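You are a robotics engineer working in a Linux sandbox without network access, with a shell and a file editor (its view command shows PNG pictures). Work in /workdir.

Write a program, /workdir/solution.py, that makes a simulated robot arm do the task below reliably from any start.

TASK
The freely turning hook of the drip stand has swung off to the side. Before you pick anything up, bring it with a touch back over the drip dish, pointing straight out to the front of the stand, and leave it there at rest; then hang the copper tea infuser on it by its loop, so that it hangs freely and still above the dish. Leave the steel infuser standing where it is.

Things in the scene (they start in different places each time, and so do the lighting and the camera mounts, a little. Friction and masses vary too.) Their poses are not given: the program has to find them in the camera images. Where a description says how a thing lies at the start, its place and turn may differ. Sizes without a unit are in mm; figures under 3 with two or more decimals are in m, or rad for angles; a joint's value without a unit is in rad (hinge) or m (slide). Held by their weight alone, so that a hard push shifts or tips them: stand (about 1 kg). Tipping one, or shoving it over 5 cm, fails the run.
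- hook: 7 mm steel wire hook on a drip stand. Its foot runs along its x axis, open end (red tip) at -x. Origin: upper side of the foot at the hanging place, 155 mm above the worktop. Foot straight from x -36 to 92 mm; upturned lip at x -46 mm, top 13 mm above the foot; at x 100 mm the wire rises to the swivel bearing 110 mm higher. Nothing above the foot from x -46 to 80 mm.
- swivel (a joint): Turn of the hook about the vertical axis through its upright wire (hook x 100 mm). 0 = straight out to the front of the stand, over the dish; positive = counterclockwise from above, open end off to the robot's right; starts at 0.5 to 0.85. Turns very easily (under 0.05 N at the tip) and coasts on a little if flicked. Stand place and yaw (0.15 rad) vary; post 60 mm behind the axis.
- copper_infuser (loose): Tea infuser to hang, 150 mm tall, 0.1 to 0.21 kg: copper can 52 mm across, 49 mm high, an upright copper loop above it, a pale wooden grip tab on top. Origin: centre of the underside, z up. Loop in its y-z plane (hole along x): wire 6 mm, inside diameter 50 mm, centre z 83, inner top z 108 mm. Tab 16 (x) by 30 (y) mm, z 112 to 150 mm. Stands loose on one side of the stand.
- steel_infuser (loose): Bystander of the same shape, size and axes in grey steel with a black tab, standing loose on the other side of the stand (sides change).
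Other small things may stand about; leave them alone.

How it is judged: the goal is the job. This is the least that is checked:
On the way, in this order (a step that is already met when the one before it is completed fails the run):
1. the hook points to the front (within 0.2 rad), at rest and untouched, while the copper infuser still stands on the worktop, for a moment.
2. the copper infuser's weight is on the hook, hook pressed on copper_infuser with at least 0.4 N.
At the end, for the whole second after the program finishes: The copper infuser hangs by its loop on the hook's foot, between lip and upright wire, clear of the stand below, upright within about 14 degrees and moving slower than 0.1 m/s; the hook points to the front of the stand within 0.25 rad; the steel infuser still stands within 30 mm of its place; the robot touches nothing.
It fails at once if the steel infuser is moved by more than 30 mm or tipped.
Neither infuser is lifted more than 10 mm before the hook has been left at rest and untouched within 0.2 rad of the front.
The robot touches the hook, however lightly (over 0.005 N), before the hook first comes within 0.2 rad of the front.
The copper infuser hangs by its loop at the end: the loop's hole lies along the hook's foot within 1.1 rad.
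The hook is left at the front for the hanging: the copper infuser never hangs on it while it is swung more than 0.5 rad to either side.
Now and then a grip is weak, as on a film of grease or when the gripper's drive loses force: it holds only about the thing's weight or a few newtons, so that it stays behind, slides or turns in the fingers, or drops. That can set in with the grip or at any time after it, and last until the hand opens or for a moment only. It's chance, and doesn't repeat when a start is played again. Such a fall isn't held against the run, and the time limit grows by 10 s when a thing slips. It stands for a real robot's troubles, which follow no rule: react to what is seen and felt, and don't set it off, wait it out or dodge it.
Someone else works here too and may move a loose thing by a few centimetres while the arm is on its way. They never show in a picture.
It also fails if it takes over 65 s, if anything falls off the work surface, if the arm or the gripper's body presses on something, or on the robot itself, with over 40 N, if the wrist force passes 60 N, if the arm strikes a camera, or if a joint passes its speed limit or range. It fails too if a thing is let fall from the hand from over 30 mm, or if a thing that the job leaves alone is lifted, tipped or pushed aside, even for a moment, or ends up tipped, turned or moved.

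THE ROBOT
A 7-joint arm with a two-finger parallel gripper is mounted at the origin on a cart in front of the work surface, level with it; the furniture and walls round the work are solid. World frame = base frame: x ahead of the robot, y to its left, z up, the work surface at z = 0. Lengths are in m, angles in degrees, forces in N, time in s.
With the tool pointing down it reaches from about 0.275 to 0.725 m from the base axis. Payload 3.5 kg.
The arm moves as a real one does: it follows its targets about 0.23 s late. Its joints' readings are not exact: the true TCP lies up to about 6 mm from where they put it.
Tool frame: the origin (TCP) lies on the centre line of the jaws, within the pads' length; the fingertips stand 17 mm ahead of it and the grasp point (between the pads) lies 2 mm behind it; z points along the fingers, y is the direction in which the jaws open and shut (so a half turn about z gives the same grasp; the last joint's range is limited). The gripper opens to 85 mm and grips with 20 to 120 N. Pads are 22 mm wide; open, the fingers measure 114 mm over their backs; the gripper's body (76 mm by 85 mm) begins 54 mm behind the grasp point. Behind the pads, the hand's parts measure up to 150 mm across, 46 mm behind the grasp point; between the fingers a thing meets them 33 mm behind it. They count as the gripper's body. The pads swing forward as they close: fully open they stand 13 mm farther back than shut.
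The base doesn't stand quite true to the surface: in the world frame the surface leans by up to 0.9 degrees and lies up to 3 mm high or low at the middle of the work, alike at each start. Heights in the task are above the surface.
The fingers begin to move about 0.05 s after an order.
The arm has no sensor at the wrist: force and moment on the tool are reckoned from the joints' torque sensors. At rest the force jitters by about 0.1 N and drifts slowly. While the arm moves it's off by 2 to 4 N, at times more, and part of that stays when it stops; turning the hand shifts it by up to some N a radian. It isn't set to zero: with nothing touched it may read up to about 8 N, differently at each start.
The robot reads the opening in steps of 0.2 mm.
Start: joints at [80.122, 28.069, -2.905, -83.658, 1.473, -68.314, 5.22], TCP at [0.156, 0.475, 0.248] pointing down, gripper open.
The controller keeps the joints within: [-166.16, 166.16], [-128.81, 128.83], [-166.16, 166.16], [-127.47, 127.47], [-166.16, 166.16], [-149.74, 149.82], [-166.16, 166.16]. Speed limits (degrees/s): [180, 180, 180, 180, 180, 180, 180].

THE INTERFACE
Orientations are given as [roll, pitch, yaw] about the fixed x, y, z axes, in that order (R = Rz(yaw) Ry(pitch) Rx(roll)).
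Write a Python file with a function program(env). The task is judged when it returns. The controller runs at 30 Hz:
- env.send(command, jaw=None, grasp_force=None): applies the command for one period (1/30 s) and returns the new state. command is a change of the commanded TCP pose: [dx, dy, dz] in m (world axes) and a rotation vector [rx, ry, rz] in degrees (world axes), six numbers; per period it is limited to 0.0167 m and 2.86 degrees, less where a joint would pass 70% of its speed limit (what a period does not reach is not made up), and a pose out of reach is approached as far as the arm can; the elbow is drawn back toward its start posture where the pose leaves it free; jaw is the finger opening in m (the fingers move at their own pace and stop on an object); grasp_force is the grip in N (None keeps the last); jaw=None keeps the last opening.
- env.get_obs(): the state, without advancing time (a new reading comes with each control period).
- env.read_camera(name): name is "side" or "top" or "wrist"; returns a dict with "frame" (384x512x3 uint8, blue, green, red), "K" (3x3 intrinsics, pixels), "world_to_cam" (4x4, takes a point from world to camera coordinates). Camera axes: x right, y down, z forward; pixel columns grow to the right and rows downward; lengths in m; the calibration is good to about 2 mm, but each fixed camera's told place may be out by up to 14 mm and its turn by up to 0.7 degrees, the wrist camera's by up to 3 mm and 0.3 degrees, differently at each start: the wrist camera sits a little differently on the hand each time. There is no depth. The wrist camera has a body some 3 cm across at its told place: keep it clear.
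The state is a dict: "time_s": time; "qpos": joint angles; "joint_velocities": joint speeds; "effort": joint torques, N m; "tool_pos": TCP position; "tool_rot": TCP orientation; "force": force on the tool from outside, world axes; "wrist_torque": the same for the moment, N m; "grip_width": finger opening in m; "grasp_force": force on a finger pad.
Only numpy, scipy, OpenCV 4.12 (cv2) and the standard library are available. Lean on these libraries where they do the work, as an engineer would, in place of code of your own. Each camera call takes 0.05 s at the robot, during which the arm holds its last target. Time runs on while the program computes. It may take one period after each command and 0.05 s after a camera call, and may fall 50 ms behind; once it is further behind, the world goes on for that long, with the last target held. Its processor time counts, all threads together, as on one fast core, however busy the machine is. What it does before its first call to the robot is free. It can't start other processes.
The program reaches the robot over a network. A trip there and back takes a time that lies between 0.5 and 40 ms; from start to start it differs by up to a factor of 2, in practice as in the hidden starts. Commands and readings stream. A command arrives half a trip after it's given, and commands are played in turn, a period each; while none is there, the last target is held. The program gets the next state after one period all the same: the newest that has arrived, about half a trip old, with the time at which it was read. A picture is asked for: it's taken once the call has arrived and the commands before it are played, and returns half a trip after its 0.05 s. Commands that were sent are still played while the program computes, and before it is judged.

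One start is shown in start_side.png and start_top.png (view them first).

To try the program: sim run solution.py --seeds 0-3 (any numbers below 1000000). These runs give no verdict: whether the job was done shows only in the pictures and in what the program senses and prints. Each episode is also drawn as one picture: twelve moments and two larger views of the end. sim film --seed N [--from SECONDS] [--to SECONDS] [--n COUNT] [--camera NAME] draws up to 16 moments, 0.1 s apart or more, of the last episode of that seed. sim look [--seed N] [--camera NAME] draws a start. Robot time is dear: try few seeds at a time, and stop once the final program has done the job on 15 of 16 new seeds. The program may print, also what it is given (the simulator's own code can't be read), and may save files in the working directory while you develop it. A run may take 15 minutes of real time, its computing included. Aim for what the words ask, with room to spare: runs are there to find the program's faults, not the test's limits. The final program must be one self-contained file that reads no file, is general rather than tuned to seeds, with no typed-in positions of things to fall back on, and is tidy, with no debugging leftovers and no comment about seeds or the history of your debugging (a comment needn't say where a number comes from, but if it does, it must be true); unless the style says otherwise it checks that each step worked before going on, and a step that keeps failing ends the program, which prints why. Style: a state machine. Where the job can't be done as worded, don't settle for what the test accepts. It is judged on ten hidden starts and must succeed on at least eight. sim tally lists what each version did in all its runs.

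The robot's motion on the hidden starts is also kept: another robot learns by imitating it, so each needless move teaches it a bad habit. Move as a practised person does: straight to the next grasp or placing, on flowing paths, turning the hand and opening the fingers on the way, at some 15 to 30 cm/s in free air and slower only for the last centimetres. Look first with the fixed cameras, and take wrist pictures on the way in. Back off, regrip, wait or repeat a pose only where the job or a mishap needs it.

View /workdir/start_side.png

View /workdir/start_top.png

```bash
cd /workdir; ls -la; sim --help; nproc; python3 -c "import cv2,scipy,numpy;print(cv2.__version__,scipy.__version__,numpy.__version__)"
```

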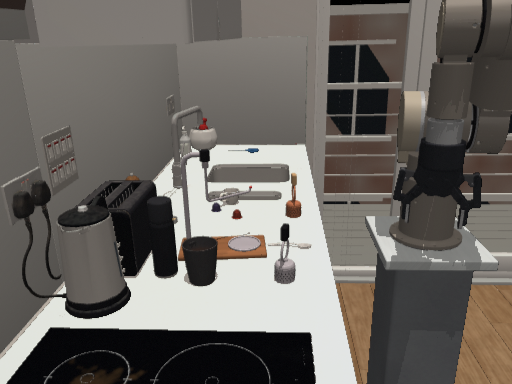

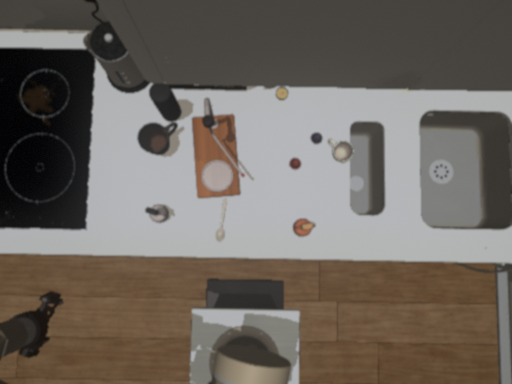

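```text
total 428
drwxr-xr-x  3 agent agent   4096 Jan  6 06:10 .
drwxr-xr-x 23 root  root    4096 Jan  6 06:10 ..
drwxr-xr-x  2 agent agent   4096 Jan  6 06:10 pics
-rw-r--r--  1 agent agent 213313 Jan  1  1970 start_side.png
-rw-r--r--  1 agent agent 207680 Jan  1  1970 start_top.png
usage: sim [-h] {run,look,film,tally} ...

positional arguments:
  {run,look,film,tally}

options:
  -h, --help            show this help message and exit
4
4.12.0 1.16.1 2.3.5
```

```bash
cd /workdir; sim run --help; sim look --help; sim film --help; sim tally; ls pics; python3 -c "
import cv2
for n,(x0,y0,x1,y1) in dict(side=(140,90,340,300),top=(130,70,350,260)).items():
    im=cv2.imread(f'start_{n}.png');print(im.shape)
    cv2.imwrite(f'/tmp/{n}.png',cv2.resize(im[y0:y1,x0:x1],None,fx=5,fy=5,interpolation=cv2.INTER_CUBIC))
"
```

View /tmp/side.png

View /tmp/top.png

```text
usage: sim run [-h] [--seeds SEEDS] [--film] program

positional arguments:
  program

options:
  -h, --help     show this help message and exit
  --seeds SEEDS
  --film
usage: sim look [-h] [--seed SEED] [--camera CAMERA]

options:
  -h, --help       show this help message and exit
  --seed SEED
  --camera CAMERA
usage: sim film [-h] [--seed SEED] [--from START] [--to STOP] [--n N]
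                [--camera CAMERA]

options:
  -h, --help       show this help message and exit
  --seed SEED
  --from START
  --to STOP
  --n N
  --camera CAMERA
no runs yet
(384, 512, 3)
(384, 512, 3)
```

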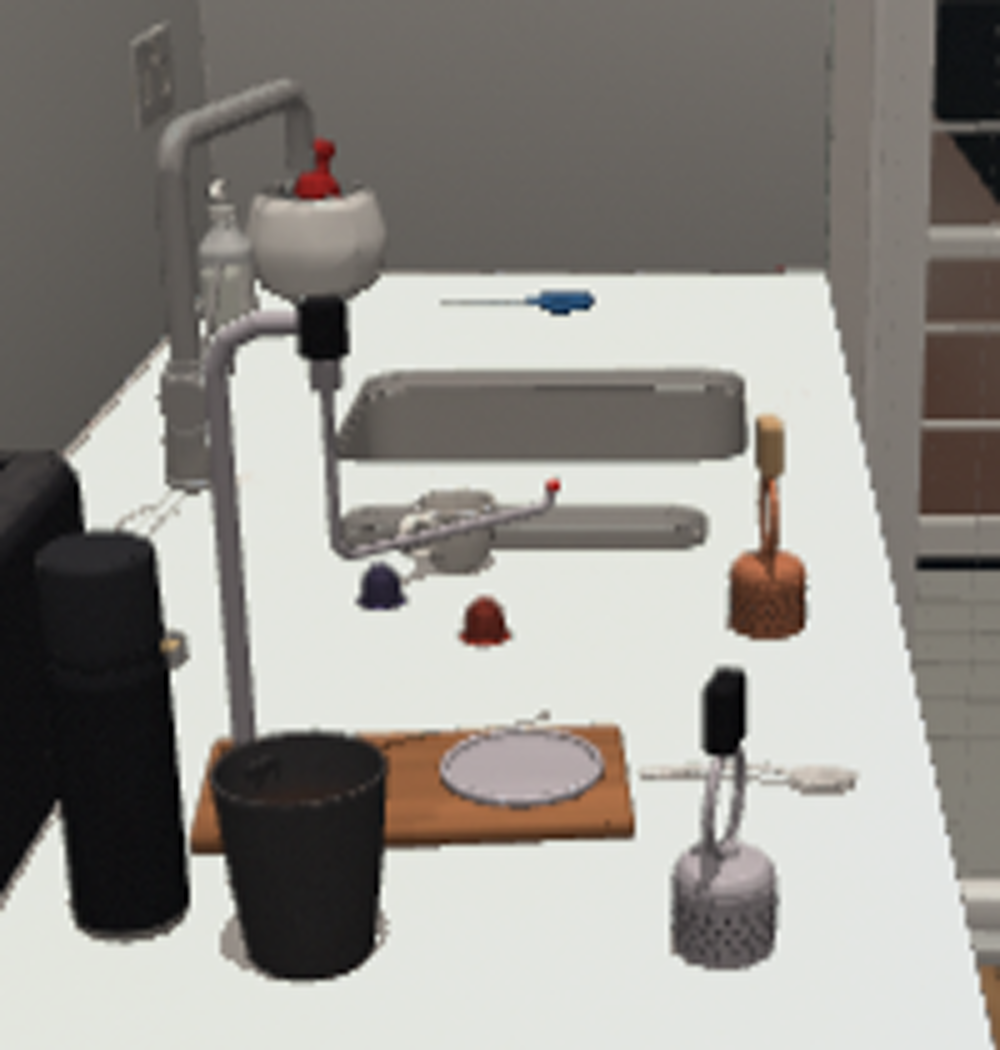

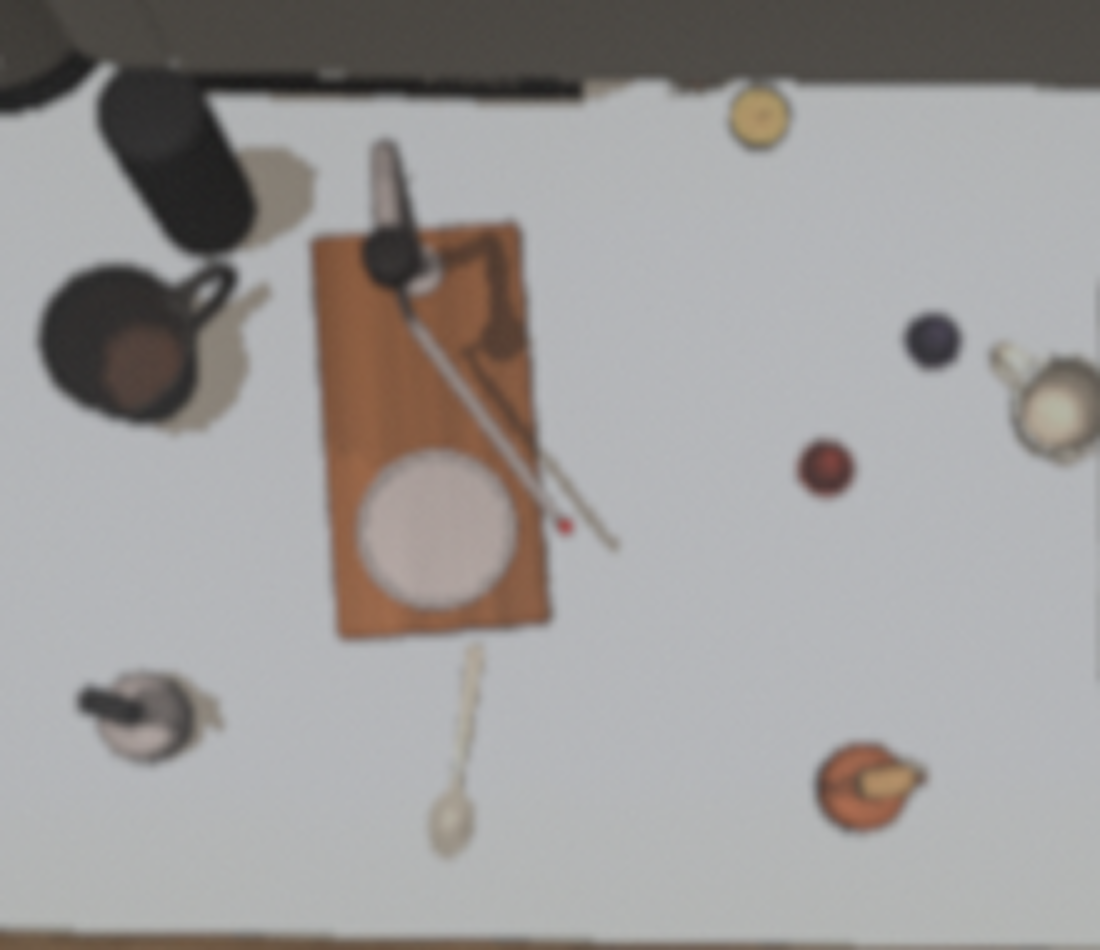

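```bash
cd /workdir; for s in 1 2 3 4 5 6; do for c in top side; do sim look --seed $s --camera $c; done; done; sim look --seed 1 --camera wrist; ls pics
mkdir -p d; cat > cap.py <<'E'
import numpy as np, pickle, time
def program(env):
    o=env.get_obs(); print(o)
    d={n:env.read_camera(n) for n in ('side','top','wrist')}
    for n in d: print(n,np.round(d[n]['K'],2),np.round(d[n]['world_to_cam'],4),np.round(np.linalg.inv(d[n]['world_to_cam'])[:3,3],4),sep='\n')
    d['obs']=o
    pickle.dump(d,open('d/cap_%d.pkl'%int(time.time()*1000),'wb'))
E
sim run cap.py --seeds 0; ls d
```

```text
picture: /workdir/pics/look_1.png
picture: /workdir/pics/look_2.png
picture: /workdir/pics/look_3.png
picture: /workdir/pics/look_4.png
picture: /workdir/pics/look_5.png
picture: /workdir/pics/look_6.png
picture: /workdir/pics/look_7.png
picture: /workdir/pics/look_8.png
picture: /workdir/pics/look_9.png
picture: /workdir/pics/look_10.png
picture: /workdir/pics/look_11.png
picture: /workdir/pics/look_12.png
picture: /workdir/pics/look_13.png
look_1.png
look_10.png
look_11.png
look_12.png
look_13.png
look_2.png
look_3.png
look_4.png
look_5.png
look_6.png
look_7.png
look_8.png
look_9.png
seed 0: ran (1.45 s)
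  peaks (forces smoothed over 0.04 s; joint_speed as a share of its limit): {'wrist_N': 0.17, 'joint_speed': 0.0}
  printed:
    {'time_s': 0.0, 'qpos': array([ 80.12348139,  28.51478564,  -2.8057199 , -83.66806748,
             1.53079737, -68.31296108,   5.21980766]), 'joint_velocities': array([-0.07876032,  0.00177439, -0.04704096, -0.04452412,  0.10217772,
            0.24774572,  0.02021194]), 'effort': array([  0.75798379, -66.53481059,  -7.13668915,  27.2706994 ,
            -1.49304192,  -1.42173711,  -0.20880123]), 'tool_pos': array([0.15495681, 0.47460341, 0.24415658]), 'tool_rot': array([-179.96339919,    0.46590857,   71.8615181 ]), 'force': array([ 2.70115818,  3.57518819, -5.8853262 ]), 'wrist_torque': array([ 0.4655715 , -0.70389331, -0.21605034]), 'grasp_force': 0.0, 'grip_width': 0.085324}
    side
    [[439.81   0.   250.56]
     [  0.   439.81 197.72]
     [  0.     0.     1.  ]]
    [[-0.9972 -0.0747 -0.0086  0.5023]
     [-0.0169  0.3334 -0.9426  0.108 ]
     [ 0.0733 -0.9398 -0.3337  1.3215]
     [ 0.      0.      0.      1.    ]]
    [0.4059 1.2435 0.5471]
    top
    [[481.09   0.   248.41]
     [  0.   481.09 187.88]
     [  0.     0.     1.  ]]
    [[-0.003  -1.      0.0084  0.0189]
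     [-0.9941  0.0021 -0.1086  0.5336]
     [ 0.1086 -0.0087 -0.9941  1.3712]
     [ 0.      0.      0.      1.    ]]
    [0.3817 0.0297 1.4209]
    wrist
    [[371.44   0.   253.11]
     [  0.   371.44 193.07]
     [  0.     0.     1.  ]]
    [[ 0.9507 -0.31   -0.0021 -0.0251]
     [-0.2963 -0.9106  0.288   0.4413]
     [-0.0912 -0.2732 -0.9576  0.5192]
     [ 0.      0.      0.      1.    ]]
    [0.2019 0.5359 0.37  ]
1 run
cap_1799215948193.pkl
```

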